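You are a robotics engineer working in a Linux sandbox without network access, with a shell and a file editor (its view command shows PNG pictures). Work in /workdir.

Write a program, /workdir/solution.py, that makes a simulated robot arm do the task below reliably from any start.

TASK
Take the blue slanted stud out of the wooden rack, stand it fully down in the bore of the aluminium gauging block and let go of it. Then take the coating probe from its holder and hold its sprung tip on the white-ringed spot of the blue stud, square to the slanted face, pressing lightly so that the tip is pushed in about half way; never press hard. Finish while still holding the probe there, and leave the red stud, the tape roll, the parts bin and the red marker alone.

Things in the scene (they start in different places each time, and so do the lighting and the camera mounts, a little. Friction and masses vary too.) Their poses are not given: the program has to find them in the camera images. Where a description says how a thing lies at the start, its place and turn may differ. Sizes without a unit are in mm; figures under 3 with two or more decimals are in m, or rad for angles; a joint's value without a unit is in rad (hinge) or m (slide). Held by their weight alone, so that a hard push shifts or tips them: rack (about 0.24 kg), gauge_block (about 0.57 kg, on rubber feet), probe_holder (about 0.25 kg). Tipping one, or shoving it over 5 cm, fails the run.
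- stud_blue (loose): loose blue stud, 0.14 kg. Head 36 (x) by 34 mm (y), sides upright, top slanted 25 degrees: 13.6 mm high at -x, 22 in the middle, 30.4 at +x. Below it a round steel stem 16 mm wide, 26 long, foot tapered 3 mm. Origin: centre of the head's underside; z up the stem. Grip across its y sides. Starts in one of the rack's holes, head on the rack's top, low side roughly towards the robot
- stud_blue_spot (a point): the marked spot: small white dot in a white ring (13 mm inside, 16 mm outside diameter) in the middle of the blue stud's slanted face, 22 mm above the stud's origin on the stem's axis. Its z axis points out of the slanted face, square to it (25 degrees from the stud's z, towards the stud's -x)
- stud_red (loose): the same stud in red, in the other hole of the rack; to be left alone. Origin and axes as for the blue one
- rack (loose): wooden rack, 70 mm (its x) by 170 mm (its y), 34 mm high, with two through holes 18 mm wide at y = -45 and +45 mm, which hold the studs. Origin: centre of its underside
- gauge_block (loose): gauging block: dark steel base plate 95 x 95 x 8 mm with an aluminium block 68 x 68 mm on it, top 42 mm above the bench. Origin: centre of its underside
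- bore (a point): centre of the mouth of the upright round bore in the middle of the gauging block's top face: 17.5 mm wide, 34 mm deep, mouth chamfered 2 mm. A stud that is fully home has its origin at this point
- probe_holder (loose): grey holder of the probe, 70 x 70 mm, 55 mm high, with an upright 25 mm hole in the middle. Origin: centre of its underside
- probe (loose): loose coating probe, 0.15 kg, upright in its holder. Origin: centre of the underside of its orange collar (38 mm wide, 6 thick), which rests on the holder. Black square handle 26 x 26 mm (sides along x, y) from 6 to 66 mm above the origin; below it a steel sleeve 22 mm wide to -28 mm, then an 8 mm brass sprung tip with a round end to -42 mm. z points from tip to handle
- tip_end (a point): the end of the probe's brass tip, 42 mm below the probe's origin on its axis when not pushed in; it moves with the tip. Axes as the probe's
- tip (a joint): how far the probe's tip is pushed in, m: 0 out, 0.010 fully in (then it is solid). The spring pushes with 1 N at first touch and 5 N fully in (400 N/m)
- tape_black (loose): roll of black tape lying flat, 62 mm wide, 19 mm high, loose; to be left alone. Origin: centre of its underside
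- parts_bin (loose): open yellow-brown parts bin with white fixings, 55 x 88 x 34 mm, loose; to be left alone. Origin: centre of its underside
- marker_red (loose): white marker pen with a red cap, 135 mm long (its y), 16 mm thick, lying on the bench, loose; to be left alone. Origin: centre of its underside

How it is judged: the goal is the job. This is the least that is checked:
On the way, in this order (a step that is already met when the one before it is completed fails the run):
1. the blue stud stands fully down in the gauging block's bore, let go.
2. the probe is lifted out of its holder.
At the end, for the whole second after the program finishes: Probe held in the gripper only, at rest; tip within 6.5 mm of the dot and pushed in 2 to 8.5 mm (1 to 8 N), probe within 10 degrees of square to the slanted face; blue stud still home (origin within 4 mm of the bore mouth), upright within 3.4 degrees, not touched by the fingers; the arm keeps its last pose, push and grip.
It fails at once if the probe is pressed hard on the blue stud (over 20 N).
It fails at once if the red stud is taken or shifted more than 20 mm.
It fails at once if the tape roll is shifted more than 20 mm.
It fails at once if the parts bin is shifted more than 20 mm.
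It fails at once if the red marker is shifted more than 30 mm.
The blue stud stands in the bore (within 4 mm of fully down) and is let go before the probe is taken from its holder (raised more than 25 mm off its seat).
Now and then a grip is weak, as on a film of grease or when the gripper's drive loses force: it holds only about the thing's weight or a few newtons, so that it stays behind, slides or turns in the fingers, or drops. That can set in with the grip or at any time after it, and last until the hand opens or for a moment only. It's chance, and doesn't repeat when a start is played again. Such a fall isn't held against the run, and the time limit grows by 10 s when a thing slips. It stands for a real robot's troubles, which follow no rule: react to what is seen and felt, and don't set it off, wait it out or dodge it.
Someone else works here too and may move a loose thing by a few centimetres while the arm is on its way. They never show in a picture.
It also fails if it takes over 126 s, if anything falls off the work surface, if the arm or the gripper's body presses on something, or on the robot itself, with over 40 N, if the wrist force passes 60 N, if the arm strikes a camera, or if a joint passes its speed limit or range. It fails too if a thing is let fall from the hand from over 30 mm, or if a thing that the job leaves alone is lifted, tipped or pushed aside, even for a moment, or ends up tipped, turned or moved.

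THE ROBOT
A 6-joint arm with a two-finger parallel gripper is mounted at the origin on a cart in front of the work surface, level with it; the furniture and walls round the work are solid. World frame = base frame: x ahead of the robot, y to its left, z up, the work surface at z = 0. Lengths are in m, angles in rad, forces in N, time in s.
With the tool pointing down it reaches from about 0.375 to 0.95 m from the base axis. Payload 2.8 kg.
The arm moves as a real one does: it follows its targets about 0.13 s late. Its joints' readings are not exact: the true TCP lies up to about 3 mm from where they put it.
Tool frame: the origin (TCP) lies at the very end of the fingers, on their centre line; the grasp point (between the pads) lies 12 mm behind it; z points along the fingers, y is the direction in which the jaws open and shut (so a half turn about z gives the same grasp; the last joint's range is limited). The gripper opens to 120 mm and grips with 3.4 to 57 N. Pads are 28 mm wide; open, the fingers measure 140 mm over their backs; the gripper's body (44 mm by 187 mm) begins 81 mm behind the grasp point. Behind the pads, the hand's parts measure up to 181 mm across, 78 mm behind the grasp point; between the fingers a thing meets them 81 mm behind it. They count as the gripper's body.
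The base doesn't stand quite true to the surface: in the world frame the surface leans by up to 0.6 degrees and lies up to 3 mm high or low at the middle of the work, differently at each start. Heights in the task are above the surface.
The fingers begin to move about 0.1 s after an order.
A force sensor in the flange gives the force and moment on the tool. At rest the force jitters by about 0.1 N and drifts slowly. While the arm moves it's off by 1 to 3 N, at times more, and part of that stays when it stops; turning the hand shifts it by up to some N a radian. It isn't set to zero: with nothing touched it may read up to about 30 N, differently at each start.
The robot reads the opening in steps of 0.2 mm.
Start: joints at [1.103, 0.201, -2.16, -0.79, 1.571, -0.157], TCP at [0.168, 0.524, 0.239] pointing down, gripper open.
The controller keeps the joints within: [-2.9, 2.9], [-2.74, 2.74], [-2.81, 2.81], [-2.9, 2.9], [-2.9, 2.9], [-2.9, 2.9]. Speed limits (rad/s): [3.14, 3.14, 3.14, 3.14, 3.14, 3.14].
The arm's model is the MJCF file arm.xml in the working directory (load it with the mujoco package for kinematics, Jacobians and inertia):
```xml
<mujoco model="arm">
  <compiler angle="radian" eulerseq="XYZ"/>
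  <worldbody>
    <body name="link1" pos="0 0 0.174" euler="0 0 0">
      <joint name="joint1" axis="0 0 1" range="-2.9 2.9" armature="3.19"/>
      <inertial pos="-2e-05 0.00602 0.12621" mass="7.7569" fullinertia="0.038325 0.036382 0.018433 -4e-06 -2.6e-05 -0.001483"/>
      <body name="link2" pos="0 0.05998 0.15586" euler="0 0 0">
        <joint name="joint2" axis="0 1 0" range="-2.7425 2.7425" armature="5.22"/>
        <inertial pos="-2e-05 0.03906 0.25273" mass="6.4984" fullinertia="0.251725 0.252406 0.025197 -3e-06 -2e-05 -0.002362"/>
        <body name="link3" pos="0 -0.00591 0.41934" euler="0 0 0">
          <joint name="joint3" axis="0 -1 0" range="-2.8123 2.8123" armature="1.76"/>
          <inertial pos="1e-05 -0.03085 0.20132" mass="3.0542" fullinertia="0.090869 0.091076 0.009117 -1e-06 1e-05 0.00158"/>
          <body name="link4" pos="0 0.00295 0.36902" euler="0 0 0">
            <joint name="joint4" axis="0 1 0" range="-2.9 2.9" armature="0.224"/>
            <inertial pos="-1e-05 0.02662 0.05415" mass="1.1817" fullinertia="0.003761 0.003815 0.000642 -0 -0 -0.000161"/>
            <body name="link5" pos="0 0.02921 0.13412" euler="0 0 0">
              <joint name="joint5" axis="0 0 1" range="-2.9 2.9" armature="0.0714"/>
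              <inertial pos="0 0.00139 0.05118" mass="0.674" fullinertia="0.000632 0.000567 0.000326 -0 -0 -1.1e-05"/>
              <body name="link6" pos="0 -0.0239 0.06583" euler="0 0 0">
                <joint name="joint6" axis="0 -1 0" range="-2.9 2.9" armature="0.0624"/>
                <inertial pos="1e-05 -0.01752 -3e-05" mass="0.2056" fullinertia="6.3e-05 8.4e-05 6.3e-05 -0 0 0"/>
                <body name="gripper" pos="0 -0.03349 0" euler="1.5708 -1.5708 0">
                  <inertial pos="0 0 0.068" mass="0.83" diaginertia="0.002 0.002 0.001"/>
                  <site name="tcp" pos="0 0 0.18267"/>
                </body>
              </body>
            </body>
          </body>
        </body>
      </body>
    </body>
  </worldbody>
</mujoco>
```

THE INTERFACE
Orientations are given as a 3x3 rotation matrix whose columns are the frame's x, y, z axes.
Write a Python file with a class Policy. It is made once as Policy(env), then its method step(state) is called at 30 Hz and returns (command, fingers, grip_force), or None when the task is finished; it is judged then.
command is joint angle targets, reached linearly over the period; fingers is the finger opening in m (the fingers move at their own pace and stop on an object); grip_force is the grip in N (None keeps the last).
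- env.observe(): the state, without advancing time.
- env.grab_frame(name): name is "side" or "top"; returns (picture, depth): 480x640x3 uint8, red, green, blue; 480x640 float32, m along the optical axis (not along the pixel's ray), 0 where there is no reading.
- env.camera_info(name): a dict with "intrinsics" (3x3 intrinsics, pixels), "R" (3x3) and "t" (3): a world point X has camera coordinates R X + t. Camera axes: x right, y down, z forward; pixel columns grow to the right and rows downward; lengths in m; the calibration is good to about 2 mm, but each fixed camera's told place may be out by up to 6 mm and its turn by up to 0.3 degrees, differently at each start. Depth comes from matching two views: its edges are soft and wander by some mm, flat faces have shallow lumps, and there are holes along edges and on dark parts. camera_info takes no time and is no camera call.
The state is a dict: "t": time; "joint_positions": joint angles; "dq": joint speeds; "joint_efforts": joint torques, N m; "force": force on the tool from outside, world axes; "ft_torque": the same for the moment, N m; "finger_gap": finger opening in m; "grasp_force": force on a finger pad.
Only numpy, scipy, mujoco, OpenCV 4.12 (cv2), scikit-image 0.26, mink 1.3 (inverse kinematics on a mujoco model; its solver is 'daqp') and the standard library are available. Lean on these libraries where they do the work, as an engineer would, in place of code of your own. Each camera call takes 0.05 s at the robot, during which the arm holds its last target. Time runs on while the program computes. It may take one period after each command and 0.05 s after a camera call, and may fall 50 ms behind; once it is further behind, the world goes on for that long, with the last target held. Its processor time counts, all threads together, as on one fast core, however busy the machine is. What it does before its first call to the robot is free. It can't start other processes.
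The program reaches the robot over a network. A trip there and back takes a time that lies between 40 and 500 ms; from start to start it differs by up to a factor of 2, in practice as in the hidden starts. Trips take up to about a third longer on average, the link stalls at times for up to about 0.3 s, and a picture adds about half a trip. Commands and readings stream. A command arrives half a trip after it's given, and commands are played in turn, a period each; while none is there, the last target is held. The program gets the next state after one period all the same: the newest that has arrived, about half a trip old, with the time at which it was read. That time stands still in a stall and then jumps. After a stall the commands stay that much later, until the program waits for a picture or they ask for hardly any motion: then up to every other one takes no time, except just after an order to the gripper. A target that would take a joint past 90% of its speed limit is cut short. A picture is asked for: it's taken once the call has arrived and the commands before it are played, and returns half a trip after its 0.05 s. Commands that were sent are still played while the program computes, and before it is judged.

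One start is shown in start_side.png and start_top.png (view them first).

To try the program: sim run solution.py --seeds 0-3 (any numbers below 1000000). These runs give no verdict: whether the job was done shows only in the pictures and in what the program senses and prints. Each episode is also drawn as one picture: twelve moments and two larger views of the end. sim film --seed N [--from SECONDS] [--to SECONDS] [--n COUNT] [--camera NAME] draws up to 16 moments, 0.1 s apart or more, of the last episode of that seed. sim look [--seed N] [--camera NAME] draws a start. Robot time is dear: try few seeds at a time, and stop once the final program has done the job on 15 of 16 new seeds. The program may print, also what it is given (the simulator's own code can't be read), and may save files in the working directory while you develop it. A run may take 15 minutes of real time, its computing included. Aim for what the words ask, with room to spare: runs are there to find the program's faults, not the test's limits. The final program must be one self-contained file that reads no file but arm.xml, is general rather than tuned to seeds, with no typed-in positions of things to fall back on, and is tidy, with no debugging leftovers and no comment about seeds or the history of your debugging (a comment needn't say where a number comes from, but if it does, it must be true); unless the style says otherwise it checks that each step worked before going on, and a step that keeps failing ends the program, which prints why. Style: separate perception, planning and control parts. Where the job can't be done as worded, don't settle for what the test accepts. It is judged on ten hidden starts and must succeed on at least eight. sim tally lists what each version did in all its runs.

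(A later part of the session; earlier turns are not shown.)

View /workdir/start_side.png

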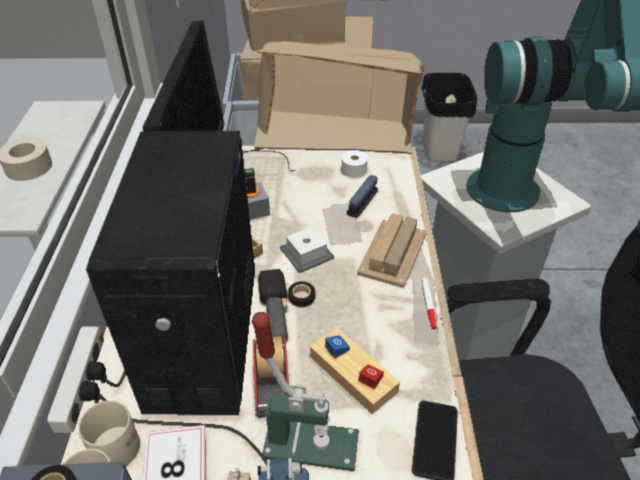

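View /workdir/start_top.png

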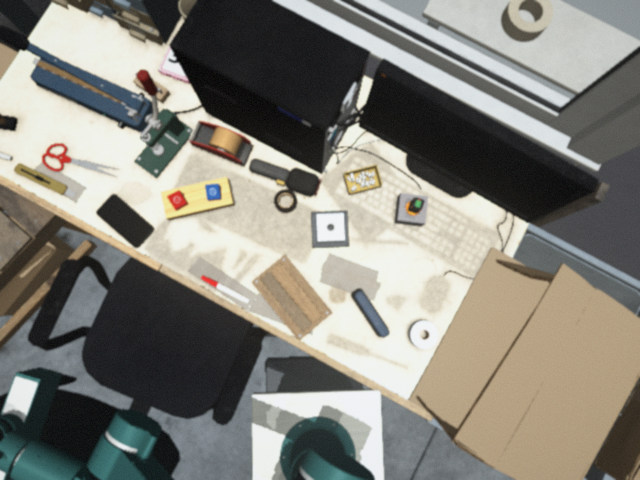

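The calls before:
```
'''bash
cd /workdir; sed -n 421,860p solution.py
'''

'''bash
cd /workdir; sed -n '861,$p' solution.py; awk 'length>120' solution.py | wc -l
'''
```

```text
        x, y, width, height = cv2.boundingRect(np.uint8(mask))
        mask = mask[y:y + height, x:x + width]
        drawn = sketch[y:y + height, x:x + width] * mask[..., None]
        shown = self.features * self.open[..., None]

        def total(image, template):
            return cv2.matchTemplate(np.float32(image), np.float32(template), cv2.TM_CCORR)

        energy = total((shown ** 2).sum(2), mask) * total(self.open, (drawn ** 2).sum(2))
        score = total(shown, drawn) / np.sqrt(np.abs(energy) + 1.0)
        score *= np.clip(total(self.open, mask) / mask.sum() / 0.5, 0, 1)       # distrust what is mostly hidden
        _, best, _, corner = cv2.minMaxLoc(np.float32(score))
        return best, np.subtract(corner, (x, y))

    def normal_equations(self, pose, twists):
        """Linearised fit of the drawing to the picture; the faces' colours are read off the picture."""
        in_use, cover = self.coverage(pose)
        own = cover[self.own[in_use]].sum(0)
        usable = self.open & (cover[self.HIDDEN] < 0.02)
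        near = usable & (cv2.dilate(np.uint8(own > 0.1), np.ones((5, 5))) > 0)
        shares, colours = cover[:, near], to_light(self.palette[in_use])
        colours += np.linalg.solve(shares @ shares.T + 0.3 * np.eye(len(shares)),
                                   shares @ (self.light[near] - shares.T @ colours))
        rest = self.light - np.tensordot(cover, colours, (0, 0))
        used = usable & (own > 0.02)
        local_colours = []
        for colour, share in zip(colours, cover):       # shadows and clutter: colours vary smoothly
            pure = np.float32((share > 0.95) & usable)
            local = cv2.GaussianBlur(np.dstack([rest * pure[..., None], pure]), (0, 0), 2.0)[used]
            local_colours.append(colour + local[:, :3] / (local[:, 3:] + 0.02))

        def paint(coverage):
            return np.einsum("lp,lpk->pk", coverage[:, used], local_colours)

        drawn = paint(cover)
        scale = 120 / np.sqrt(np.maximum(drawn, 0).mean(1, keepdims=True) + 0.08)   # about picture levels
        misfit = (self.light[used] - drawn) * scale
        weight = np.repeat(1 / (1 + (misfit ** 2).mean(1) / 18 ** 2), 3)
        slopes = np.array([(scale * paint(self.coverage(nudged(pose, twist), in_use)[1]
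                                          - self.coverage(nudged(pose, -twist), in_use)[1])).ravel() / 2
                           for twist in twists])
        return (slopes * weight) @ slopes.T, (slopes * weight) @ misfit.ravel()


Match = namedtuple("Match", "pose score")
Fit = namedtuple("Fit", "pose likeness in_sight")


def score_of(match):
    return match.score


def likeness_of(fit):
    return fit.likeness


def refine(views, subject, pose, twists):
    """Fit the subject to the views to a fraction of a pixel, moving it only along the twists."""
    twists = np.array(twists)
    windows = [Window(view, subject, pose, 7) for view in views]
    windows = [window for window in windows if window.rate(pose)[1] > 0.2]
    if not windows:
        return Fit(pose, 0.0, 0.0)
    for _ in range(8):
        normal, gradient = map(sum, zip(*(window.normal_equations(pose, twists) for window in windows)))
        step = np.clip(1.3 * np.linalg.solve(normal + 30 * np.eye(len(twists)), gradient), -3, 3)
        pose = nudged(pose, step @ twists)
        if np.abs(step).max() < 0.15:
            break
    likeness, in_sight = np.transpose([window.rate(pose) for window in windows])
    return Fit(pose, np.average(likeness, weights=in_sight + 1e-6), in_sight.max())


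def search(view, subject, poses, plane_normal, reach):
    """Try the poses, each shifted by up to `reach` in a plane; returns a Match for each."""
    camera = view.camera
    margin = reach * camera.intrinsics[0, 0] / camera.depth_of(poses[0][:3, 3]) + 5
    window = Window(view, subject, poses[0], margin)
    found = []
    for pose in poses:
        score, pixels = window.best_shift(pose)
        ray = camera.rays(camera.project(pose[:3, 3]) + pixels)
        position = camera.centre + ray * ((pose[:3, 3] - camera.centre) @ plane_normal) / (ray @ plane_normal)
        found.append(Match(shift(*(position - pose[:3, 3])) @ pose, score))
    return found


def sight(view, subject, pose, reach):
    """Where a subject of known turn shows in one view, whatever the error of the calibration."""
    pose = search(view, subject, [pose], view.camera.pose[:3, 2], reach)[0].pose
    return refine([view], subject, pose, view.camera.sideways())


class Calibration:
    """Brings the cameras, the joint readings and the work surface into agreement.

    It uses sightings of the hand, and of standing things that both cameras see.
    """
    PIXEL_NOISE = 0.25
    SPREAD = np.r_[[3.5 * MM] * 3, [0.003] * 3, [3.5 * MM] * 3, [0.003] * 3,    # the two cameras
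                   [0.002] * 5,                                                 # joints 1 to 5
                   2 * MM, 0.006, 0.006]                                        # surface height and lean

    def __init__(self, cameras, arm):
        self.cameras, self.arm = cameras, arm
        self.values = np.zeros(len(self.SPREAD))
        self.middle = np.zeros(2)       # where the surface's height is taken
        self.hand_sightings = []        # (camera, joint angles, pixel)
        self.shared_sightings = []      # (height above the surface, a pixel for each camera)

    def surface_height(self, position):
        return self.values[17] + self.values[18:] @ (position[:2] - self.middle)

    def adopt(self, values):
        self.values = values
        for camera, twist in zip(self.cameras, values[:12].reshape(2, 6)):
            camera.correct(twist)
        self.arm.offsets = np.r_[values[12:17], 0]

    def misfit(self, scaled):
        self.adopt(scaled * self.SPREAD)
        errors = [camera.project((self.arm.tool_pose(q) @ FLIP @ HAND_CENTRE)[:3, 3]) - pixel
                  for camera, q, pixel in self.hand_sightings]
        first, second = self.cameras
        for height, (pixel, other_pixel) in self.shared_sightings:
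            point = first.at_height(pixel, height + self.surface_height(first.at_height(pixel, height)))
            errors.append((second.project(point) - other_pixel) / 1.4)
        errors = np.ravel(errors) / self.PIXEL_NOISE
        return np.r_[scaled, errors / (1 + (errors / 2.5) ** 2) ** 0.25]      # outliers count less

    def solve(self):
        self.misfit(least_squares(self.misfit, self.values / self.SPREAD, x_scale=1.0, max_nfev=12,
                                  ftol=1e-3).x)


# A thing that stands on the surface: what to fit, the height of its origin, the angle after which
# it looks the same, and its colour as a test on hue, saturation, value (OpenCV's scales) and height.
Thing = namedtuple("Thing", "name subject height symmetry looks_like")


def is_blue(h, s, v, z):
    return (h > 100) & (h < 125) & (s > 95) & (v > 60)


def is_orange(h, s, v, z):
    return (h > 4) & (h < 20) & (s > 140) & (v > 110)


def is_block_top(h, s, v, z):
    return (s < 50) & (v > 130) & (np.abs(z - BLOCK_HEIGHT) < 0.016)


RACKED_STUD = Thing("blue stud in the rack", Subject(STUD_HEAD, [Solid(circle(66), 0, 0, WOOD)]), RACK_HEIGHT, 2 * np.pi, is_blue)
SEATED_STUD = Thing("blue stud in the bore", Subject(STUD_HEAD, [Solid(circle(66), 0, 0, WHITE)]), BLOCK_HEIGHT, 2 * np.pi, is_blue)
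GAUGE_BLOCK = Thing("gauging block", Subject(BLOCK), BLOCK_HEIGHT, np.pi / 2, is_block_top)
SEATED_PROBE = Thing("probe", Subject(PROBE_TOP, [Solid(circle(66), 0, 0, GREY)]), HOLDER_HEIGHT, 2 * np.pi, is_orange)

# A thing that is carried: the widths across its x and y sides, its span along z, where on its axis
# to grasp it after a fall (best first), and the ways in which it can come to lie (flat ones first).
Part = namedtuple("Part", "name shape widths span grasp_points looks_like rests")


def lying(tilts, sides):
    return [turn(Y * np.radians(tilt)) @ turn(Z * side * np.pi / 2) for tilt in tilts for side in range(sides)]


STUD_PART = Part("blue stud", STUD, (36 * MM, 34 * MM), (-STEM_LENGTH, 0.02), (0.010, 0.005, 0.0), is_blue,
                 lying([90, 69, 115], 4) + [np.eye(4), FLIP @ turn(Y * SLANT)])
PROBE_PART = Part("probe", PROBE, (26 * MM, 26 * MM), (-TIP_LENGTH, 0.06), (0.032, 0.024, 0.042), is_orange,
                  lying([96], 4) + lying([72, 55, 35], 1))


class Perception:
    """Answers where things are. `views` is the pair (top, side), taken with the arm at rest."""
    LIKE_ENOUGH = 0.6

    def __init__(self, camera_infos, arm):
        self.arm = arm
        self.cameras = [Camera(info) for info in camera_infos]
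        self.calibration = Calibration(self.cameras, arm)
        self.last_seen = {}         # thing's name -> (pose, the clear views that showed it)

    def standing_at(self, thing, position, yaw):
        return upright([*position[:2], thing.height + self.calibration.surface_height(position)], yaw)

    def fit_standing(self, views, thing, pose):
        pose = self.standing_at(thing, pose[:3, 3], yaw_of(pose))
        fit = refine(views, thing.subject, pose, [slide(X), slide(Y), spin(Z, 0.025)])
        return fit

    def accept(self, views, thing, fit):
        good = fit.likeness > self.LIKE_ENOUGH and fit.in_sight > 0.6
        if good:
            self.last_seen[thing.name] = fit.pose, views
        return good

    def blobs(self, view, looks_like):
        """World positions of the patches of the right colour that lie low on the surface, within reach."""
        points = view.points()
        z = points[..., 2]
        mask = looks_like(*np.moveaxis(cv2.cvtColor(view.picture, cv2.COLOR_RGB2HSV), 2, 0), z)
        radius = np.hypot(points[..., 0], points[..., 1])
        mask &= (z > -0.015) & (z < 0.14) & (radius > 0.3) & (radius < 0.95)
        _, labels, stats, _ = cv2.connectedComponentsWithStats(cv2.dilate(np.uint8(mask), np.ones((3, 3))))
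        sizes = stats[:, cv2.CC_STAT_AREA]
        chosen = [i for i in np.argsort(-sizes) if i > 0 and 25 < sizes[i] < 2500][:8]
        return [np.median(points[mask & (labels == i)], axis=0) for i in chosen]

    def find(self, views, thing):
        """Look for a standing thing all over the top view; True if it is found."""
        yaws = np.arange(0, np.pi / 2, np.radians(15))
        found = [match for position in self.blobs(views[0], thing.looks_like)
                 for match in search(views[0], thing.subject,
                                     [self.standing_at(thing, position, yaw) for yaw in yaws], Z, 0.025)]
        if not found:
            return False
        position = max(found, key=score_of).pose[:3, 3]
        poses = [self.standing_at(thing, position, yaw) for yaw in np.arange(0, thing.symmetry, np.radians(15))]
        per_view = [search(view, thing.subject, poses, Z, 0.02) for view in views]
        best = max(zip(*per_view), key=lambda matches: sum(map(score_of, matches)))[0]
        return self.accept(views, thing, self.fit_standing(views[:1], thing, best.pose))

    def expect(self, thing, pose):
        """Note where a thing that has not been seen yet should be."""
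        self.last_seen[thing.name] = pose, None

    def track(self, views, thing):
        """Look for a standing thing within some centimetres of where it was; True if it is found."""
        near, seen_in = self.last_seen[thing.name]
        changes = np.arange(-36, 37, 12) if seen_in else np.arange(0, 360, 15)
        poses = [self.standing_at(thing, near[:3, 3], yaw_of(near) + change) for change in np.radians(changes)]
        per_view = [search(view, thing.subject, poses, Z, 0.06) for view in views]
        ranked = sorted(zip(*per_view), key=lambda matches: -sum(map(score_of, matches)))
        starts = [near] + [max(matches, key=score_of).pose for matches in ranked[:2]]
        return self.accept(views, thing, max((self.fit_standing(views, thing, pose) for pose in starts), key=likeness_of))

    def stands_well(self, views, thing):
        """Whether a thing just tracked in these views is upright and fully down on its seat."""
        pose = self.pose_of(thing)
        twists = [slide(X), slide(Y), slide(Z), spin(X, 0.02), spin(Y, 0.02), spin(Z, 0.02)]
        seeing = [view for view in views if Window(view, thing.subject, pose, 7).rate(pose)[1] > 0.7]
        fit = refine(seeing, thing.subject, pose, twists if len(seeing) == 2 else twists[:2])
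        return fit.likeness > 0.72 and distance(fit.pose, pose) < 4 * MM and fit.pose[2, 2] > np.cos(np.radians(10))

    def pose_of(self, thing):
        """Where the last clear views put the thing, with the calibration as it is now."""
        pose, views = self.last_seen[thing.name]
        return self.fit_standing(views, thing, pose).pose

    def still_at(self, views, thing, pose):
        """Whether views with the hand close by show the thing at that pose; None if it is hidden."""
        fit = self.fit_standing(views, thing, pose)
        rival = max(search(view, thing.subject, [pose], Z, 0.05)[0].score for view in views)
        if fit.in_sight < 0.3 and rival < self.LIKE_ENOUGH:
            return None
        in_place = distance(fit.pose, pose) < 3 * MM and angle_between(fit.pose, pose) < np.radians(15)
        return bool(in_place and fit.likeness > max(0.35, rival - 0.1))

    def find_fallen(self, views, part):
        """Pose of a part that may lie any way up, or None."""
        subject = Subject(part.shape)

        def turned(position, rests, step):
            return [upright(position, yaw) @ rest for rest in rests for yaw in np.radians(np.arange(0, 360, step))]

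        found = [max(search(views[0], subject, turned(position - 0.012 * Z, (part.rests[0], part.rests[-2]), 30), Z, 0.02),
                     key=score_of) for position in self.blobs(views[0], part.looks_like)[:5]]
        twists = [slide(axis) for axis in (X, Y, Z)] + [spin(axis, 0.025) for axis in (X, Y, Z)]
        for match in sorted(found, key=score_of, reverse=True)[:2]:
            position = match.pose[:3, 3]
            position[2] = max(position[2], self.calibration.surface_height(position) + 0.018)
            per_view = [search(view, subject, turned(position, part.rests, 20), Z, 0.025) for view in views]
            ranked = sorted(zip(*per_view), key=lambda matches: -sum(map(score_of, matches)))
            best = max((refine(views, subject, self.triangulate(*matches), twists) for matches in ranked[:6]),
                       key=likeness_of)
            if best.likeness > 0.55:
                return best.pose
        return None

    def triangulate(self, from_top, from_side):
        """The top view's match, moved along its ray to where the side view's match says it is."""
        if from_side.score < self.LIKE_ENOUGH:
            return from_top.pose
        top, side = (camera.centre for camera in self.cameras)
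        rays = np.c_[from_top.pose[:3, 3] - top, side - from_side.pose[:3, 3]]
        along = np.linalg.lstsq(rays, side - top, rcond=None)[0][0]
        return shift(*(along - 1) * rays[:, 0]) @ from_top.pose

    def sag_in_hand(self, view, shape, held):
        """How far a held thing that is still guided by its hole has slid down; 0 if it does not show."""
        expected = view.hand @ FLIP @ held
        subject = Subject(shape, place="held")
        window = Window(view, subject, expected, 12)
        sags = np.arange(-2, 15, 2) * MM
        likeness = np.array([window.rate(shift(z=-sag) @ expected)[0] for sag in sags])
        plain = likeness.max() > max(0.55, likeness[:3].max() + 0.06)
        return sags[likeness.argmax()] if plain else 0.0

    def in_hand(self, view, part, held):
        """Pose of a held part in the tool frame: `held` itself unless the view plainly shows that it has
        slid along the pads or turned on them, and None if the view does not show it."""
        tool = view.hand @ FLIP
        along_x, jaw, along_z = tool[:3, :3].T
        subject, twists = Subject(part.shape, place="held"), [slide(along_x), slide(along_z), spin(jaw, 0.03)]
        expected = tool @ held
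        fit = refine([view], subject, expected, twists)
        if fit.likeness < 0.7 or has_slipped(part, expected, fit.pose):
            poses = [nudged(expected, np.r_[0, 0, 0, jaw * angle]) for angle in np.radians(np.arange(-60, 61, 10))]
            matches = sorted(search(view, Subject(part.shape, place="between"), poses, jaw, 0.045), key=score_of)
            rival = max((refine([view], subject, match.pose, twists) for match in matches[-3:]), key=likeness_of)
            fit = refine([view], subject, max(fit, rival, key=likeness_of).pose, twists)
        gain = fit.likeness - Window(view, subject, expected, 7).rate(expected)[0]
        if fit.likeness < 0.55 or fit.in_sight < 0.85:
            return None
        return inverse(tool) @ fit.pose if gain > 0.04 and has_slipped(part, expected, fit.pose) else held

    def obstacles(self, views, q):
        """Points on all that stands on and round the surface, without the arm itself."""
        clouds = []
        for view in views:
            steady = ndimage.maximum_filter(view.depth, 3) - ndimage.minimum_filter(view.depth, 3) < 0.05
            clouds.append(view.points()[steady & (view.depth > 0)])
        cloud = np.vstack(clouds)
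        radius = np.hypot(cloud[:, 0], cloud[:, 1])
        cloud = cloud[(cloud[:, 2] > 0.014) & (cloud[:, 2] < 0.7) & (cloud[:, 0] > 0) & (radius > 0.25) & (radius < 1)]
        cells = np.floor(cloud / 0.008).astype(np.int64) + 512
        _, index, count = np.unique(cells @ [1 << 20, 1 << 10, 1], return_index=True, return_counts=True)
        cloud = cloud[index[count > 1]]
        arm = np.vstack([self.arm.spheres(q)[0], apply(views[0].hand, np.mgrid[0:1, -1:2, 1:4].reshape(3, -1).T * 0.05)])
        return cloud[cKDTree(arm).query(cloud)[0] > 0.085]

    def free_places(self, view):
        """Points on the surface with nothing but bare surface for some centimetres around."""
        cell, count = 0.01, 100         # a grid of 1 m ahead of the robot and 0.5 m to either side
        points = view.points()[view.depth > 0]
        grid = dict(bins=count, range=[[0, 1], [-0.5, 0.5]])
        readings = np.histogram2d(*points[:, :2].T, **grid)[0]
        heights = np.histogram2d(*points[:, :2].T, weights=points[:, 2], **grid)[0] / np.maximum(readings, 1)
        bare = (readings > 3) & (np.abs(heights - np.median(heights[(readings > 3) & (np.abs(heights) < 0.02)])) < 0.009)
        places = (np.argwhere(ndimage.distance_transform_edt(bare)[::3, ::3] * cell > 0.055) * 3 + 0.5) * cell - [0, 0.5]
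        return [np.r_[place, self.calibration.surface_height(place)] for place in places]

    def calibrate_on_hand(self, views, q):
        """Add the hand to the calibration, from the views that show it well and about upright."""
        for view in views:
            fit = sight(view, Subject(HAND, place="hand"), view.hand, 0.015)
            if fit.likeness > self.LIKE_ENOUGH and fit.in_sight > 0.7 and view.hand[2, 2] > np.cos(np.radians(30)):
                pixel = view.camera.project((fit.pose @ HAND_CENTRE)[:3, 3])
                self.calibration.hand_sightings.append((view.camera, q, pixel))
        self.calibration.solve()
        for view in views:
            view.hand = self.arm.tool_pose(q) @ FLIP

    def calibrate_on_things(self, views, things):
        """Add the standing things that both cameras see well to the calibration."""
        poses = [self.last_seen[thing.name][0] for thing in things]
        self.calibration.middle = np.mean(poses, axis=0)[:2, 3]
        for thing, pose in zip(things, poses):
            fits = [sight(view, thing.subject, pose, 0.025) for view in views]
            if all(fit.likeness > self.LIKE_ENOUGH and fit.in_sight > 0.8 for fit in fits):
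                pixels = [view.camera.project(fit.pose[:3, 3]) for view, fit in zip(views, fits)]
                self.calibration.shared_sightings.append((thing.height, pixels))
        self.calibration.solve()


def has_slipped(part, a, b):
    """Whether two poses of a held part differ, at its lower end, by more than one view can be wrong."""
    end = shift(z=part.span[0])
    return distance(a @ end, b @ end) > 3.8 * MM or angle_between(a, b) > np.radians(8)


# ======================================================================================
# Planning
# ======================================================================================

STUD_GRASP = shift(z=3.5 * MM) @ FLIP       # tool pose in the stud's frame
PROBE_GRASP_HEIGHT = 8.5 * MM               # fingertips just above the collar
OPENING = 0.06                              # of the empty hand

Box = namedtuple("Box", "centre half")      # in the tool frame
BODY_BOX = Box(np.array([0, 0, -0.137]), np.array([0.022, 0.094, 0.047]))
LOAD_BOX = Box(np.array([0, 0, -0.025]), np.array([0.02, 0.042, 0.065]))    # the fingers and what they carry
# The open fingers, slimmed by as much as the depth's soft edges swell the obstacles.
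FINGER_BOXES = [Box(np.array([0, side * 0.031, -0.056]), np.array([0.008, 0.0, 0.045])) for side in (-1, 1)]
CORNERS = np.array(list(itertools.product((-1, 1), repeat=3)))


class Planner:
    """Chooses poses and routes that the arm can reach and that keep clear of the obstacles.

    Among candidates, a cost of 1 weighs as much as 10 mm of clearance.
    """
    AMPLE, LEAST = 0.03, 0.005      # more clearance earns nothing; less is refused
    STAND_OFFS = ((0.1, 0), (0.14, 0), (0.18, 0), (0.06, 0.12), (0.06, -0.12), (0, 0.17), (0, -0.17),
                  (-0.06, 0.18), (0.1, 0.28), (0.1, -0.28), (0, 0.3))       # towards the robot, to its left
    STEEPEST = np.radians(58)       # of the hand, from straight down

    def __init__(self, arm, cameras):
        self.arm = arm
        self.top, self.side = cameras
        self.set_obstacles(np.full((1, 3), 10.0))

    def set_obstacles(self, points):
        self.points, self.tree = points, cKDTree(points)

    def forget(self, places, radius):
        """Drop the points of a thing that the hand is to take."""
        self.set_obstacles(self.points[cKDTree(places).query(self.points)[0] > radius])

    def furniture(self):
        """The points too high to belong to anything loose."""
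        return self.points[self.points[:, 2] > 0.14]

    def in_sight(self, point):
        """Whether no obstacle stands between the side camera and the space round the point."""
        towards = unit(self.side.centre - point)
        return self.tree.query(point + np.outer(np.arange(0.1, 0.7, 0.015), towards))[0].min() > 0.025

    def open_round(self, tool, q, point):
        """How far round the point the top camera sees past the arm with the tool at that pose."""
        centres, radii = self.arm.spheres(q)
        centres = np.vstack([centres, apply(tool, [[0, y, z] for y in np.linspace(-0.08, 0.08, 5) for z in (-0.11, -0.17)])])
        radii = np.r_[radii - 0.01, [0.025] * 10]
        return (np.linalg.norm(np.cross(centres - point, unit(self.top.centre - point)), axis=1) - radii).min()

    def box_clearance(self, tool, box):
        nearby = self.tree.query_ball_point(apply(tool, box.centre), np.linalg.norm(box.half) + self.AMPLE)
        outside = np.abs(apply(inverse(tool), self.points[nearby]) - box.centre) - box.half
        gaps = np.linalg.norm(np.maximum(outside, 0), axis=1) + np.minimum(outside.max(1), 0)
        return gaps.min(initial=self.AMPLE)

    def clearance(self, tool, q, boxes=()):
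        """Room round the arm, the hand's body and the boxes with the tool at that pose, and the joint
        angles there. Nearness to the end of a joint's range counts as lack of room."""
        solved = self.arm.solve(tool, q)
        if solved is None:
            return -1.0, q
        centres, radii = self.arm.spheres(solved)
        to_obstacles = self.tree.query(centres, distance_upper_bound=0.1)[0]
        return min(*(self.box_clearance(tool, box) for box in (BODY_BOX, *boxes)),
```

```text
                   apply(tool, BODY_BOX.centre + CORNERS * BODY_BOX.half)[:, 2].min() - 0.01,
                   (np.minimum(to_obstacles, centres[:, 2] - 0.01) - radii).min(),
                   0.2 * (self.arm.spare_travel(solved) - 0.06),
                   0.1 * (abs(np.sin(solved[4])) - 0.3)), solved

    def rate(self, tools, q, boxes=()):
        """The cost of the least clearance at any of the tool poses, and of turning the hand to them."""
        cost = 0.3 * angle_between(self.arm.tool_pose(q), tools[0])
        room = self.AMPLE
        for tool in tools:
            room = min(room, self.clearance(tool, q, boxes)[0])
            if room < self.LEAST:
                return np.inf
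        return cost + (self.AMPLE - room) / 0.01

    @staticmethod
    def cheapest(candidates, purpose):
        cost, choice = min(candidates, key=lambda candidate: candidate[0], default=(np.inf, None))
        if cost == np.inf:
            raise StepFailed(f"there is no room for the hand to {purpose}")
        return choice

    def route(self, q, goal, height):
        """Waypoints to the goal: up to the height, across (higher or by a detour if need be) and down."""
        start, options = self.arm.tool_pose(q), []
        for extra, detour in ((0, 0), (0.04, 0), (0, 0.06), (0.04, 0.06), (0, -0.06), (0.08, 0), (0.08, 0.12)):
            first, last = (shift(z=max(0.0, height + extra - pose[2, 3])) @ pose for pose in (start, goal))
            middle = blend(first, last, 0.5)
            middle[:2, 3] *= 1 - detour / np.linalg.norm(middle[:2, 3])
            room, along = self.AMPLE, q
            for (a, b), share in itertools.product(((first, middle), (middle, last)), np.linspace(1 / 6, 1, 6)):
                here, along = self.clearance(blend(a, b, share), along, [LOAD_BOX])
                room = min(room, here)
            options.append((room - 0.02 * (extra + abs(detour)), [first] + [middle] * (detour != 0) + [last, goal]))
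            if room > 0.015:
                break
        room, waypoints = max(options, key=lambda option: option[0])
        if room < 0:
            raise StepFailed("there is no clear way to the next pose")
        return waypoints

    def squint(self, tool):
        """Cost of a poor side view of the load: along the jaws' axis a finger hides it, and square to
        that axis its sliding cannot be told apart."""
        towards = unit((self.side.centre - tool[:3, 3]) * [1, 1, 0])
        return 6 * max(0.0, abs(abs(towards @ tool[:3, 1]) - 0.7) - 0.1)

    def stand_off(self, place, radius, height, q):
        """A tool pose in sight of the side camera that leaves the radius round a place open to the top one."""
        candidates = []
        for (back, aside), yaw in itertools.product(self.STAND_OFFS, (0.3, -1.25)):
            tool = upright([place[0] - back, place[1] + aside, height], yaw) @ FLIP
            cost = self.rate([tool], q, [LOAD_BOX])
            if cost < np.inf:
                cost += 300 * max(0.0, radius - self.open_round(tool, self.arm.solve(tool, q), place))
                cost += 4 * (not self.in_sight(tool[:3, 3]))
            candidates.append((cost + self.squint(tool) + 5 * distance(tool, self.arm.tool_pose(q)), tool))
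        return self.cheapest(candidates, "stand back")

    def stud_grasp(self, stud, q):
        tools = [stud @ turn(Z * half_turn) @ STUD_GRASP for half_turn in (0, np.pi)]
        return self.cheapest([(self.rate([tool], q) + abs(yaw_of(tool)), tool) for tool in tools], "grasp the stud")

    def probe_grasp(self, probe, q):
        """Across either pair of the handle's sides, leaning about the jaws' axis if room is short."""
        candidates = []
        for quarter, lean in itertools.product(range(4), np.radians([0, -12, 12, -24, 24])):
            fingertips = shift(-0.012 * np.sin(lean), 0, PROBE_GRASP_HEIGHT + 0.014 * abs(np.sin(lean)))
            tool = probe @ turn(Z * quarter * np.pi / 2) @ fingertips @ turn(Y * lean) @ FLIP
            candidates.append((self.rate([tool, shift(z=0.08) @ tool], q) + 0.3 * abs(yaw_of(tool)) + 5 * abs(lean), tool))
        return self.cheapest(candidates, "grasp the probe")

    def awkward(self, held):
        """Whether a part held like that could not be stood upright without leaning the hand too far."""
        return -held[2, 2] < np.cos(self.STEEPEST)

    def side_grasps(self, part, pose, points, leans):
        """(tool pose, width) across the two sides of a lying part that stand most upright."""
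        across = int(abs(pose[2, 1]) < abs(pose[2, 0]) + 0.1)
        for point, half_turn, lean in itertools.product(points, (0, np.pi), leans):
            sides = turn(Z * (half_turn + (1 - across) * np.pi / 2))
            tool = pose @ shift(z=point) @ sides @ turn(Y * lean) @ FLIP @ shift(z=0.004)
            if -tool[2, 2] > np.cos(self.STEEPEST):
                yield tool, part.widths[across]

    def fallen_grasp(self, part, pose, q):
        """(tool pose, width) for a fallen part; if there is room, a grasp in which it can be stood up."""
        candidates = []
        for rank, point in enumerate(part.grasp_points):
            for tool, width in self.side_grasps(part, pose, [point], np.radians(np.arange(-180, 180, 15))):
                cost = self.rate([tool, shift(z=0.1) @ tool], q, FINGER_BOXES) + 2 * tool[2, 2] + 0.3 * abs(yaw_of(tool))
                candidates.append((cost + 0.4 * rank + 2 * self.awkward(inverse(tool) @ pose), (tool, width)))
        return self.cheapest(candidates, f"take up the {part.name} as it lies")

    def lay_down(self, part, held, places, q):
        """(the part's pose, tool pose) for laying a part flat on one of the places and grasping it anew,
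        with the hand leaning half way to its axis. The hand leans the other half when it is stood up."""
        here = self.arm.tool_pose(q)[:3, 3]
        vertices = np.vstack([solid.vertices for solid in part.shape])
        candidates = []
        for place, yaw, rest in itertools.product(sorted(places, key=lambda place: np.linalg.norm(place - here))[:36:3],
                                                  np.radians(np.arange(0, 360, 45)), part.rests[:4]):
            laid = upright(place - apply(rest, vertices)[:, 2].min() * Z, yaw) @ rest
            tool = laid @ inverse(held)
            if abs(tool[2, 1]) > 0.2 or -tool[2, 2] < np.cos(self.STEEPEST):
                continue
            anew = min((grasp[0] for grasp in self.side_grasps(part, laid, part.grasp_points[:1], np.radians([-45, 45]))),
                       key=lambda other: angle_between(tool, other))
            cost = self.rate([tool, anew, shift(z=0.1) @ tool, shift(z=0.1) @ anew], q, FINGER_BOXES)
            cost += 3 * np.linalg.norm(place - here) + 0.3 * abs(yaw_of(anew))
            candidates.append((cost + tool[2, 2], (laid, anew)))
        return self.cheapest(candidates, f"lay the {part.name} down")

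    def probe_poses(self, stud, held, q, rolls):
        """(cost, probe pose) with the probe square on the spot and just touching it. A finger under the
        leaning probe is preferred: then its weight does not twist it in the grip."""
        spot, candidates = stud @ SPOT, []
        for roll in rolls:
            probe = spot @ turn(Z * roll) @ shift(z=TIP_LENGTH)
            tool = probe @ inverse(held)
            cost = self.rate([tool, shift(*0.06 * spot[:3, 2]) @ tool], q)
            candidates.append((cost + 1.5 * abs(tool[:3, 1] @ spot[:3, 1]) + 0.3 * abs(yaw_of(tool)) - tool[2, 2] ** 2, probe))
        return candidates

    def probe_placement(self, stud, held, q):
        return self.cheapest(self.probe_poses(stud, held, q, np.radians(np.arange(0, 360, 15))), "hold the probe on the spot")

    def stud_placement(self, bore, held, q):
        """Pose of the stud in the bore, turned so that the probe can follow and the side camera can watch."""
        candidates, probe_held = [], inverse(shift(z=PROBE_GRASP_HEIGHT) @ FLIP)
        for yaw in np.radians(np.arange(0, 360, 20)):
            stud = upright(bore[:3, 3], yaw)
            tool = stud @ inverse(held)
            cost = self.rate([tool, shift(z=0.05) @ tool], q) + self.squint(tool)
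            if cost < np.inf:
                level = self.arm.solve(upright(bore[:3, 3] + 0.1 * Z, 0) @ FLIP, q)
                follow = self.probe_poses(stud, probe_held, q if level is None else level, np.arange(4) * np.pi / 2)
                faces_camera = (stud @ SPOT)[:3, 2] @ unit(self.side.centre - bore[:3, 3])
                cost += min(entry[0] for entry in follow) + 4 * max(0.0, faces_camera - 0.55)
            candidates.append((cost, stud))
        return self.cheapest(candidates, "stand the stud in the bore")


# ======================================================================================
# Control
# ======================================================================================

RATE = 30
CAMERAS = "top", "side"


Load = namedtuple("Load", "part width held")       # `held` is its pose in the tool frame


def centred(held):
    """A pose in the tool frame as the closing pads leave it: midway between them and square to them."""
    across = np.argmax(np.abs(held[1, :3]))
    axis = held[:3, across] * np.sign(held[1, across])
    squared = nudged(held, np.r_[0, 0, 0, np.cross(axis, Y)])
    squared[1, 3] = 0.0
    return squared


class Robot:
    """Motion, gripper and camera primitives: generators that yield one command per period."""
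    JOINT_SPEED = 1.6

    def __init__(self, env, arm, cameras):
        self.env, self.arm, self.cameras = env, arm, cameras
        self.history = deque(maxlen=RATE)
        self.update(env.observe())
        self.target = np.array(self.state["joint_positions"], float)
        self.opening, self.grip = self.state["finger_gap"], 25.0
        self.load = None

    def update(self, state):
        self.state = state
        self.history.append(state)

    def pose(self):
        return self.arm.tool_pose(self.target)

    def measured_pose(self):
        return self.arm.tool_pose(self.state["joint_positions"])

    def tool_for(self, pose):
        """The tool pose that puts the load (without one, the tool itself) at the pose."""
        return pose @ inverse(self.load.held) if self.load else pose

    def force(self, samples=3):
        return np.mean([state["force"] for state in list(self.history)[-samples:]], axis=0)

    def tick(self):
        yield self.target.copy(), self.opening, self.grip
        if self.load and self.state["finger_gap"] < self.load.width - 6 * MM:
            self.load = None
            raise StepFailed("what was held has slipped out of the fingers")

    def wait(self, seconds):
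        for _ in range(round(seconds * RATE)):
            yield from self.tick()

    def settle(self):
        """Wait until the arm is seen to have reached its target, or to have stopped short of it."""
        for count in range(2 * RATE):
            yield from self.tick()
            still = np.abs(self.state["dq"]).max() < 0.006
            if still and (distance(self.pose(), self.measured_pose()) < 0.7 * MM or count > RATE):
                return

    def command(self, pose):
        q = self.arm.solve(pose, self.target)
        if q is None or np.abs(q - self.target).max() > 0.3:
            raise StepFailed("a pose is out of the arm's reach")
        periods = int(np.abs(q - self.target).max() * RATE / self.JOINT_SPEED) + 1
        for self.target in np.linspace(self.target, q, periods + 1)[1:]:
            yield from self.tick()

    def move(self, goal, speed=0.2):
        """A smooth straight move; `speed` is the mean speed."""
        start = self.pose()
        length, angle = distance(start, goal), angle_between(start, goal)
        if length < 0.05 * MM and angle < 1e-3:
            return
        steps = int(RATE * max(length / speed, angle / 0.9, np.sqrt(length / 0.15))) + 3
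        for u in np.arange(1, steps + 1) / steps:
            yield from self.command(blend(start, goal, u ** 3 * (10 - 15 * u + 6 * u ** 2)))

    def creep(self, goal, speed, limit, zero=None, yielding=False, await_arrival=True):
        """Move at a steady speed until the force against the motion passes the limit.

        Returns True on such a touch; the target is then drawn back to where it was felt.
        If `yielding`, the path gives way to forces from the side.
        """
        start, zero = self.pose(), self.force(6) if zero is None else zero
        length = max(distance(start, goal), 1e-9)
        ahead = (goal[:3, 3] - start[:3, 3]) / length
        steps = int(RATE * length / speed) + 1
        given = np.zeros(3)
        for count in range(1, steps + 1 + RATE * await_arrival):
            yield from self.command(shift(*given) @ blend(start, goal, min(1.0, count / steps)))
            force = self.force(2) - zero
            if -force @ ahead > limit:
                felt = np.clip((self.measured_pose()[:3, 3] - start[:3, 3]) @ ahead / length, 0, 1)
                yield from self.command(shift(*given) @ blend(start, goal, felt))
                return True
            if yielding:
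                sideways = force - (force @ ahead) * ahead
                size = np.linalg.norm(sideways) + 1e-9
                given += sideways / size * np.clip(0.35 * (size - 1.2), 0, 1.2) * MM / RATE
            if count > steps and abs((goal[:3, 3] - self.measured_pose()[:3, 3]) @ ahead) < 0.7 * MM:
                break
        return False

    def open_to(self, opening):
        self.opening, self.load = opening, None
        for _ in range(2 * RATE):
            yield from self.tick()
            if abs(self.state["finger_gap"] - opening) < 2 * MM:
                return

    def close_on(self, width):
        """Close gently on a thing of that width and make sure that it is there."""
        zero, jaw = self.force(6), self.pose()[:3, 1]
        while self.opening > width - 4 * MM:
            self.opening -= (0.05 if self.opening > width + 8 * MM else 0.025) / RATE
            yield from self.tick()
            if self.state["finger_gap"] > width + 8 * MM and abs((self.force(2) - zero) @ jaw) > 2.5:
                raise StepFailed("one finger met something early")
        self.opening = 0.0
        for count in range(2 * RATE):
            yield from self.tick()
            gaps = [state["finger_gap"] for state in list(self.history)[-8:]]
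            if np.ptp(gaps) < 0.3 * MM and (self.state["grasp_force"] > 0.7 * self.grip or count > RATE):
                break
        gap, squeeze = self.state["finger_gap"], self.state["grasp_force"]
        if not -2 * MM < gap - width < 3.5 * MM:
            raise StepFailed(f"the fingers closed to {gap / MM:.0f} mm, not {width / MM:.0f} mm")
        if squeeze < 0.7 * self.grip:
            raise StepFailed(f"the fingers squeeze with only {squeeze:.0f} N")

    def look(self, names):
        """Views from the named cameras, taken at rest."""
        yield from self.settle()
< truncated lines 285-302 >
...self.planner = Planner(self.arm, self.perception.cameras)
        self.robot = Robot(env, self.arm, dict(zip(CAMERAS, self.perception.cameras)))

    def run(self):
        for step in (self.survey, self.calibrate, self.seat_stud, self.probe_stud):
            yield from self.keep_trying(step)
        self.report("done; the probe is on the spot")

    def keep_trying(self, step):
        for attempt in range(1, self.TRIES + 1):
            try:
                return (yield from step(again=attempt > 1))
            except StepFailed as failure:
                if attempt == self.TRIES:
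                    raise StepFailed(f"{step.__name__} failed {attempt} times; the last time, {failure}")
                self.report(f"{failure}; trying again")
                yield from self.robot.wait(0.2)

    def report(self, text):
        print(f"{self.robot.state['t']:.0f} s: {text}")

    # ---- moving and looking

    def go(self, goal, height):
        for waypoint in self.planner.route(self.robot.target, goal, height):
            yield from self.robot.move(waypoint, 0.11 if self.robot.load else 0.22)

    def observe(self):
        views = yield from self.robot.look(CAMERAS)
        self.perception.calibrate_on_hand(views, self.robot.state["joint_positions"])
        return views

    def look_from_afar(self, pose, height, radius=0.03):
        """Stand off from a place and take views of it that the hand does not block."""
        yield from self.go(self.planner.stand_off(pose[:3, 3], radius, height, self.robot.target), height)
        return (yield from self.observe())

    def relocate(self, thing, height):
        """Find a standing thing anew, and check the load on the way; returns how far the thing had moved."""
        before = self.perception.pose_of(thing)
        views = yield from self.look_from_afar(before, height)
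        if not (self.perception.track(views, thing) or self.perception.find(views, thing)):
            raise StepFailed(f"the {thing.name} is not to be seen")
        self.check_load(views[1])
        return distance(before, self.perception.pose_of(thing))

    def check_load(self, view):
        """Bring the load's pose in the hand up to date. True if it has slipped, None if it does not show."""
        load = self.robot.load
        if not load:
            return False
        held = self.perception.in_hand(view, load.part, load.held)
        if held is None:
            return None
        slipped = held is not load.held
        if slipped:
            self.report(f"the {load.part.name} has slipped in the fingers")
            self.robot.load = load._replace(held=held)
        return slipped

    def close_in(self, thing, plan, offset, height):
        """Bring the load or the empty tool to plan(the thing's pose), short of it by the offset (in the
        thing's frame). Follows the thing if someone has moved it, and the load if it has slipped.

        Returns the thing's pose, the planned pose and whether the last views confirmed the thing.
        """
        looked = steady = False
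        if not self.planner.in_sight(self.perception.pose_of(thing)[:3, 3] + 0.02 * Z):
            yield from self.relocate(thing, height)
            looked = True
        for _ in range(self.TRIES):
            pose = self.perception.pose_of(thing)
            relative = inverse(pose) @ plan(pose)
            yield from self.go(self.robot.tool_for(pose @ shift(*offset) @ relative), height)
            views = yield from self.observe()
            pose = self.perception.pose_of(thing)
            confirmed, slipped = self.perception.still_at(views, thing, pose), self.check_load(views[1])
            moved = confirmed is False and not steady
            if moved or (None in (confirmed, slipped) and not looked):
                self.report(f"the {thing.name} " + ("seems to have moved" if moved else "is hidden") + "; looking again")
                steady, looked = (yield from self.relocate(thing, height)) < 3 * MM, True
            elif not slipped:
                return pose, pose @ relative, confirmed
        raise StepFailed(f"the {thing.name} or the load does not stay in one place")

    def survey(self, again):
        views = yield from self.robot.look(CAMERAS)
        things = RACKED_STUD, GAUGE_BLOCK, SEATED_PROBE
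        for thing in things:
            if not self.perception.find(views, thing):
                raise StepFailed(f"the {thing.name} is not to be seen")
        self.perception.calibrate_on_things(views, things)
        self.planner.set_obstacles(self.perception.obstacles(views, self.robot.target))

    def calibrate(self, again):
        """Show the hand to both cameras, well above the height at which it will work."""
        self.robot.opening = OPENING
        views = yield from self.look_from_afar(self.perception.pose_of(RACKED_STUD), 0.18 if again else 0.23)
        if {camera for camera, _, _ in self.perception.calibration.hand_sightings} != set(self.perception.cameras):
            raise StepFailed("a camera does not see the hand")
        for thing in (RACKED_STUD, GAUGE_BLOCK, SEATED_PROBE):
            self.perception.track(views, thing)

    # ---- picking up

    def grasp(self, part, pose, tool, width, stages):
        """Go straight down to the tool pose, in stages of (height left, speed), and close on the part."""
        robot = self.robot
        zero, opening = robot.force(8), robot.opening
        for above, speed in stages:
            if (yield from robot.creep(shift(z=above) @ tool, speed, 6, zero, await_arrival=above == 0)):
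                raise StepFailed(f"the fingers met something on their way down to the {part.name}")
        yield from robot.settle()
        try:
            yield from robot.close_on(width)
        except StepFailed:
            yield from robot.open_to(opening)
            raise
        robot.load = Load(part, width, centred(inverse(robot.measured_pose()) @ pose))

    def pull_out(self, thing, part, plan, top, height):
        """Take a part whose top is `top` above its origin out of its hole, and lift the tool to the height."""
        robot = self.robot
        robot.opening = OPENING
        pose, tool, confirmed = yield from self.close_in(thing, lambda at: plan(at, robot.target), 0.08 * Z, height)
        level = top - (tool[2, 3] - pose[2, 3])        # height left when the fingers could land on the part
        yield from robot.move(shift(z=level + 0.006) @ tool, 0.06)
        try:
            yield from self.grasp(part, pose, tool, part.widths[1],
                                  ((level - 0.004, 0.025 if confirmed else 0.006), (0.006, 0.04), (0, 0.012)))
            yield from robot.move(shift(z=0.016) @ tool, 0.025)
            view, = yield from robot.look(["side"])
            sag = self.perception.sag_in_hand(view, part.shape, robot.load.held)
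            if sag or robot.state["grasp_force"] < 0.7 * robot.grip:
                yield from robot.creep(shift(z=sag + 0.003) @ tool, 0.012, 4)
                raise StepFailed(f"the grip on the {part.name} is weak")
        except StepFailed:
            yield from robot.open_to(OPENING)
            yield from robot.move(shift(z=level + 0.015) @ tool, 0.06)
            raise
        self.planner.forget([pose[:3, 3] + top * Z, pose[:3, 3] + top / 2 * Z], 0.03)
        yield from robot.move(shift(z=height - tool[2, 3]) @ tool, 0.06)

    def regain(self, part, *things):
        """After a failed try, look for a part. If it is standing as one of the things (the first is how it
        started), return that thing. If it has fallen, pick it up and return None."""
        robot, perception = self.robot, self.perception
        lost_at = shift(*robot.pose()[:2, 3], 0.02)
        yield from robot.move(shift(z=max(0.0, self.STUD_CARRY - robot.pose()[2, 3])) @ robot.pose())
        robot.opening = OPENING
        at_start = perception.last_seen[things[0].name][0]
        for place, radius in ((lost_at, 0.04 if distance(lost_at, at_start) < 0.05 else 0.12), (at_start, 0.12)):
            views = yield from self.look_from_afar(place, self.PROBE_CARRY, radius)
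            for thing in things:
                if perception.track(views, thing) and perception.stands_well(views, thing):
                    return thing
            pose = perception.find_fallen(views, part)
            if pose is not None:
                return (yield from self.pick_up_fallen(part, pose, views))
        raise StepFailed(f"the {part.name} is not to be seen")

    def pick_up_fallen(self, part, pose, views):
        robot, planner = self.robot, self.planner
        self.report(f"the {part.name} has fallen; picking it up")
        planner.set_obstacles(np.vstack([self.perception.obstacles(views, robot.target), planner.furniture()]))
        planner.forget(apply(pose, np.outer(np.linspace(*part.span, 8), Z)), 0.026)
        tool, width = planner.fallen_grasp(part, pose, robot.target)
        robot.opening = width + 0.018
        yield from self.go(shift(z=0.05) @ tool, self.STUD_CARRY)
        yield from robot.settle()
        yield from self.grasp(part, pose, tool, width, ((0.02, 0.02), (0, 0.008)))
        yield from robot.move(shift(z=0.08) @ tool, 0.06)

    def regrip_if_awkward(self):
        """If the load cannot be stood upright as it is held, lay it on the bare surface and grasp it anew."""
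        robot = self.robot
        part, width, held = robot.load
        if not self.planner.awkward(held):
            return
        places = self.perception.free_places(*(yield from robot.look(["top"])))
        laid, tool = self.planner.lay_down(part, held, places, robot.target)
        yield from self.go(shift(z=0.008) @ robot.tool_for(laid), 0.1)
        yield from robot.settle()
        yield from robot.creep(shift(z=-0.01) @ robot.pose(), 0.004, 3)
        yield from robot.open_to(width + 0.018)
        yield from robot.move(shift(z=0.01) @ robot.pose())
        yield from robot.move(shift(z=0.01) @ tool)
        yield from robot.settle()
        yield from self.grasp(part, laid, tool, width, [(0, 0.008)])
        yield from robot.move(shift(z=0.08) @ tool, 0.06)

    # ---- the stud

    def seat_stud(self, again):
        robot, perception = self.robot, self.perception
        if not robot.load:
            perception.expect(SEATED_STUD, perception.pose_of(GAUGE_BLOCK))
            standing = (yield from self.regain(STUD_PART, RACKED_STUD, SEATED_STUD)) if again else RACKED_STUD
            if standing is SEATED_STUD:
                return
            if standing:
                yield from self.pull_out(RACKED_STUD, STUD_PART, self.planner.stud_grasp, 0.031, self.STUD_CARRY)
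        yield from self.regrip_if_awkward()
        stud = yield from self.insert_stud()
        perception.expect(SEATED_STUD, stud)
        views = yield from self.look_from_afar(stud, self.PROBE_CARRY)
        if not (perception.track(views, SEATED_STUD) and perception.stands_well(views, SEATED_STUD)):
            raise StepFailed("the blue stud does not stand in the bore")

    def insert_stud(self):
        """Lower the held stud into the bore and let go; returns where it was left."""
        robot = self.robot
        _, home, _ = yield from self.close_in(
            GAUGE_BLOCK, lambda bore: self.planner.stud_placement(bore, robot.load.held, robot.target),
            (STEM_LENGTH + 0.026) * Z, self.STUD_CARRY)
        yield from robot.move(robot.tool_for(shift(z=STEM_LENGTH + 0.003) @ home), 0.03)
        yield from robot.settle()
        zero = robot.force(6)
        for depth, speed, limit in ((0.010, 0.005, 10), (0.016, 0.012, 10), (0.006, 0.002, 4)):
            if (yield from robot.creep(shift(z=-depth) @ robot.pose(), speed, limit, zero, yielding=True)):
                break
        stud = robot.pose() @ robot.load.held
        if stud[2, 3] - home[2, 3] > 0.012:
            yield from robot.move(shift(z=0.025) @ robot.pose(), 0.04)
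            yield from self.relocate(GAUGE_BLOCK, self.STUD_CARRY)
            raise StepFailed("the stud did not go into the bore")
        yield from robot.open_to(OPENING)
        yield from robot.move(shift(z=0.04) @ robot.pose(), 0.06)
        return stud

    # ---- the probe

    def probe_stud(self, again):
        robot = self.robot
        if not robot.load and (not again or (yield from self.regain(PROBE_PART, SEATED_PROBE))):
            yield from self.pull_out(SEATED_PROBE, PROBE_PART, self.planner.probe_grasp, HANDLE_TOP, self.PROBE_CARRY)
        yield from self.regrip_if_awkward()
        stud, touching, _ = yield from self.close_in(
            SEATED_STUD, lambda at: self.planner.probe_placement(at, robot.load.held, robot.target),
            0.05 * SPOT[:3, 2], self.PROBE_CARRY)
        try:
            yield from self.press_probe(stud, touching)
        except StepFailed:
            yield from robot.move(shift(*0.03 * touching[:3, 2]) @ robot.pose(), 0.04)
            raise

    def press_probe(self, stud, touching):
        """Push the tip in half way; the spring's force tells how far it is in."""
        robot, normal = self.robot, touching[:3, 2]
        yield from robot.move(robot.tool_for(touching @ shift(z=0.016)), 0.05)
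        self.check_load(*(yield from robot.look(["side"])))
        yield from robot.move(robot.tool_for(touching @ shift(z=0.005)), 0.03)
        yield from robot.settle()
        yield from robot.wait(0.5)
        zero, advance = robot.force(12), 0.009
        for _ in range(5):
            yield from robot.creep(shift(*-advance * normal) @ robot.pose(), 0.003, 5.5, zero)
            yield from robot.wait(0.7)
            push = (robot.force(12) - zero) @ normal
            if abs(push - self.PUSH_FORCE) < 0.5:
                break
            advance = np.clip(0.8 * (self.PUSH_FORCE - push) / self.SPRING, -0.003, 0.003)
        else:
            raise StepFailed(f"the tip presses with {push:.1f} N")

        views = yield from robot.look(["side"])
        if self.check_load(views[0]):
            raise StepFailed("the probe moved while pressing")
        if self.planner.in_sight(stud[:3, 3]) and self.perception.still_at(views, SEATED_STUD, stud) is False:
            raise StepFailed("the blue stud moved under the probe")
        miss = (inverse(touching) @ robot.measured_pose() @ robot.load.held)[:3, 3] + self.PUSH * Z
        yield from robot.wait(0.3)
        push = (robot.force(9) - zero) @ normal
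        if np.linalg.norm(miss) > 7 * MM or abs(push - self.PUSH_FORCE) > 1.0:
            raise StepFailed(f"the probe presses with {push:.1f} N, {np.linalg.norm(miss) / MM:.0f} mm from its place")


class Policy:
    def __init__(self, env):
        self.job = Job(env)
        self.commands = self.job.run()

    def step(self, state):
        self.job.robot.update(state)
        try:
            return next(self.commands, None)
        except StepFailed as failure:
            self.job.report(f"giving up: {failure}")
            return None
14
```

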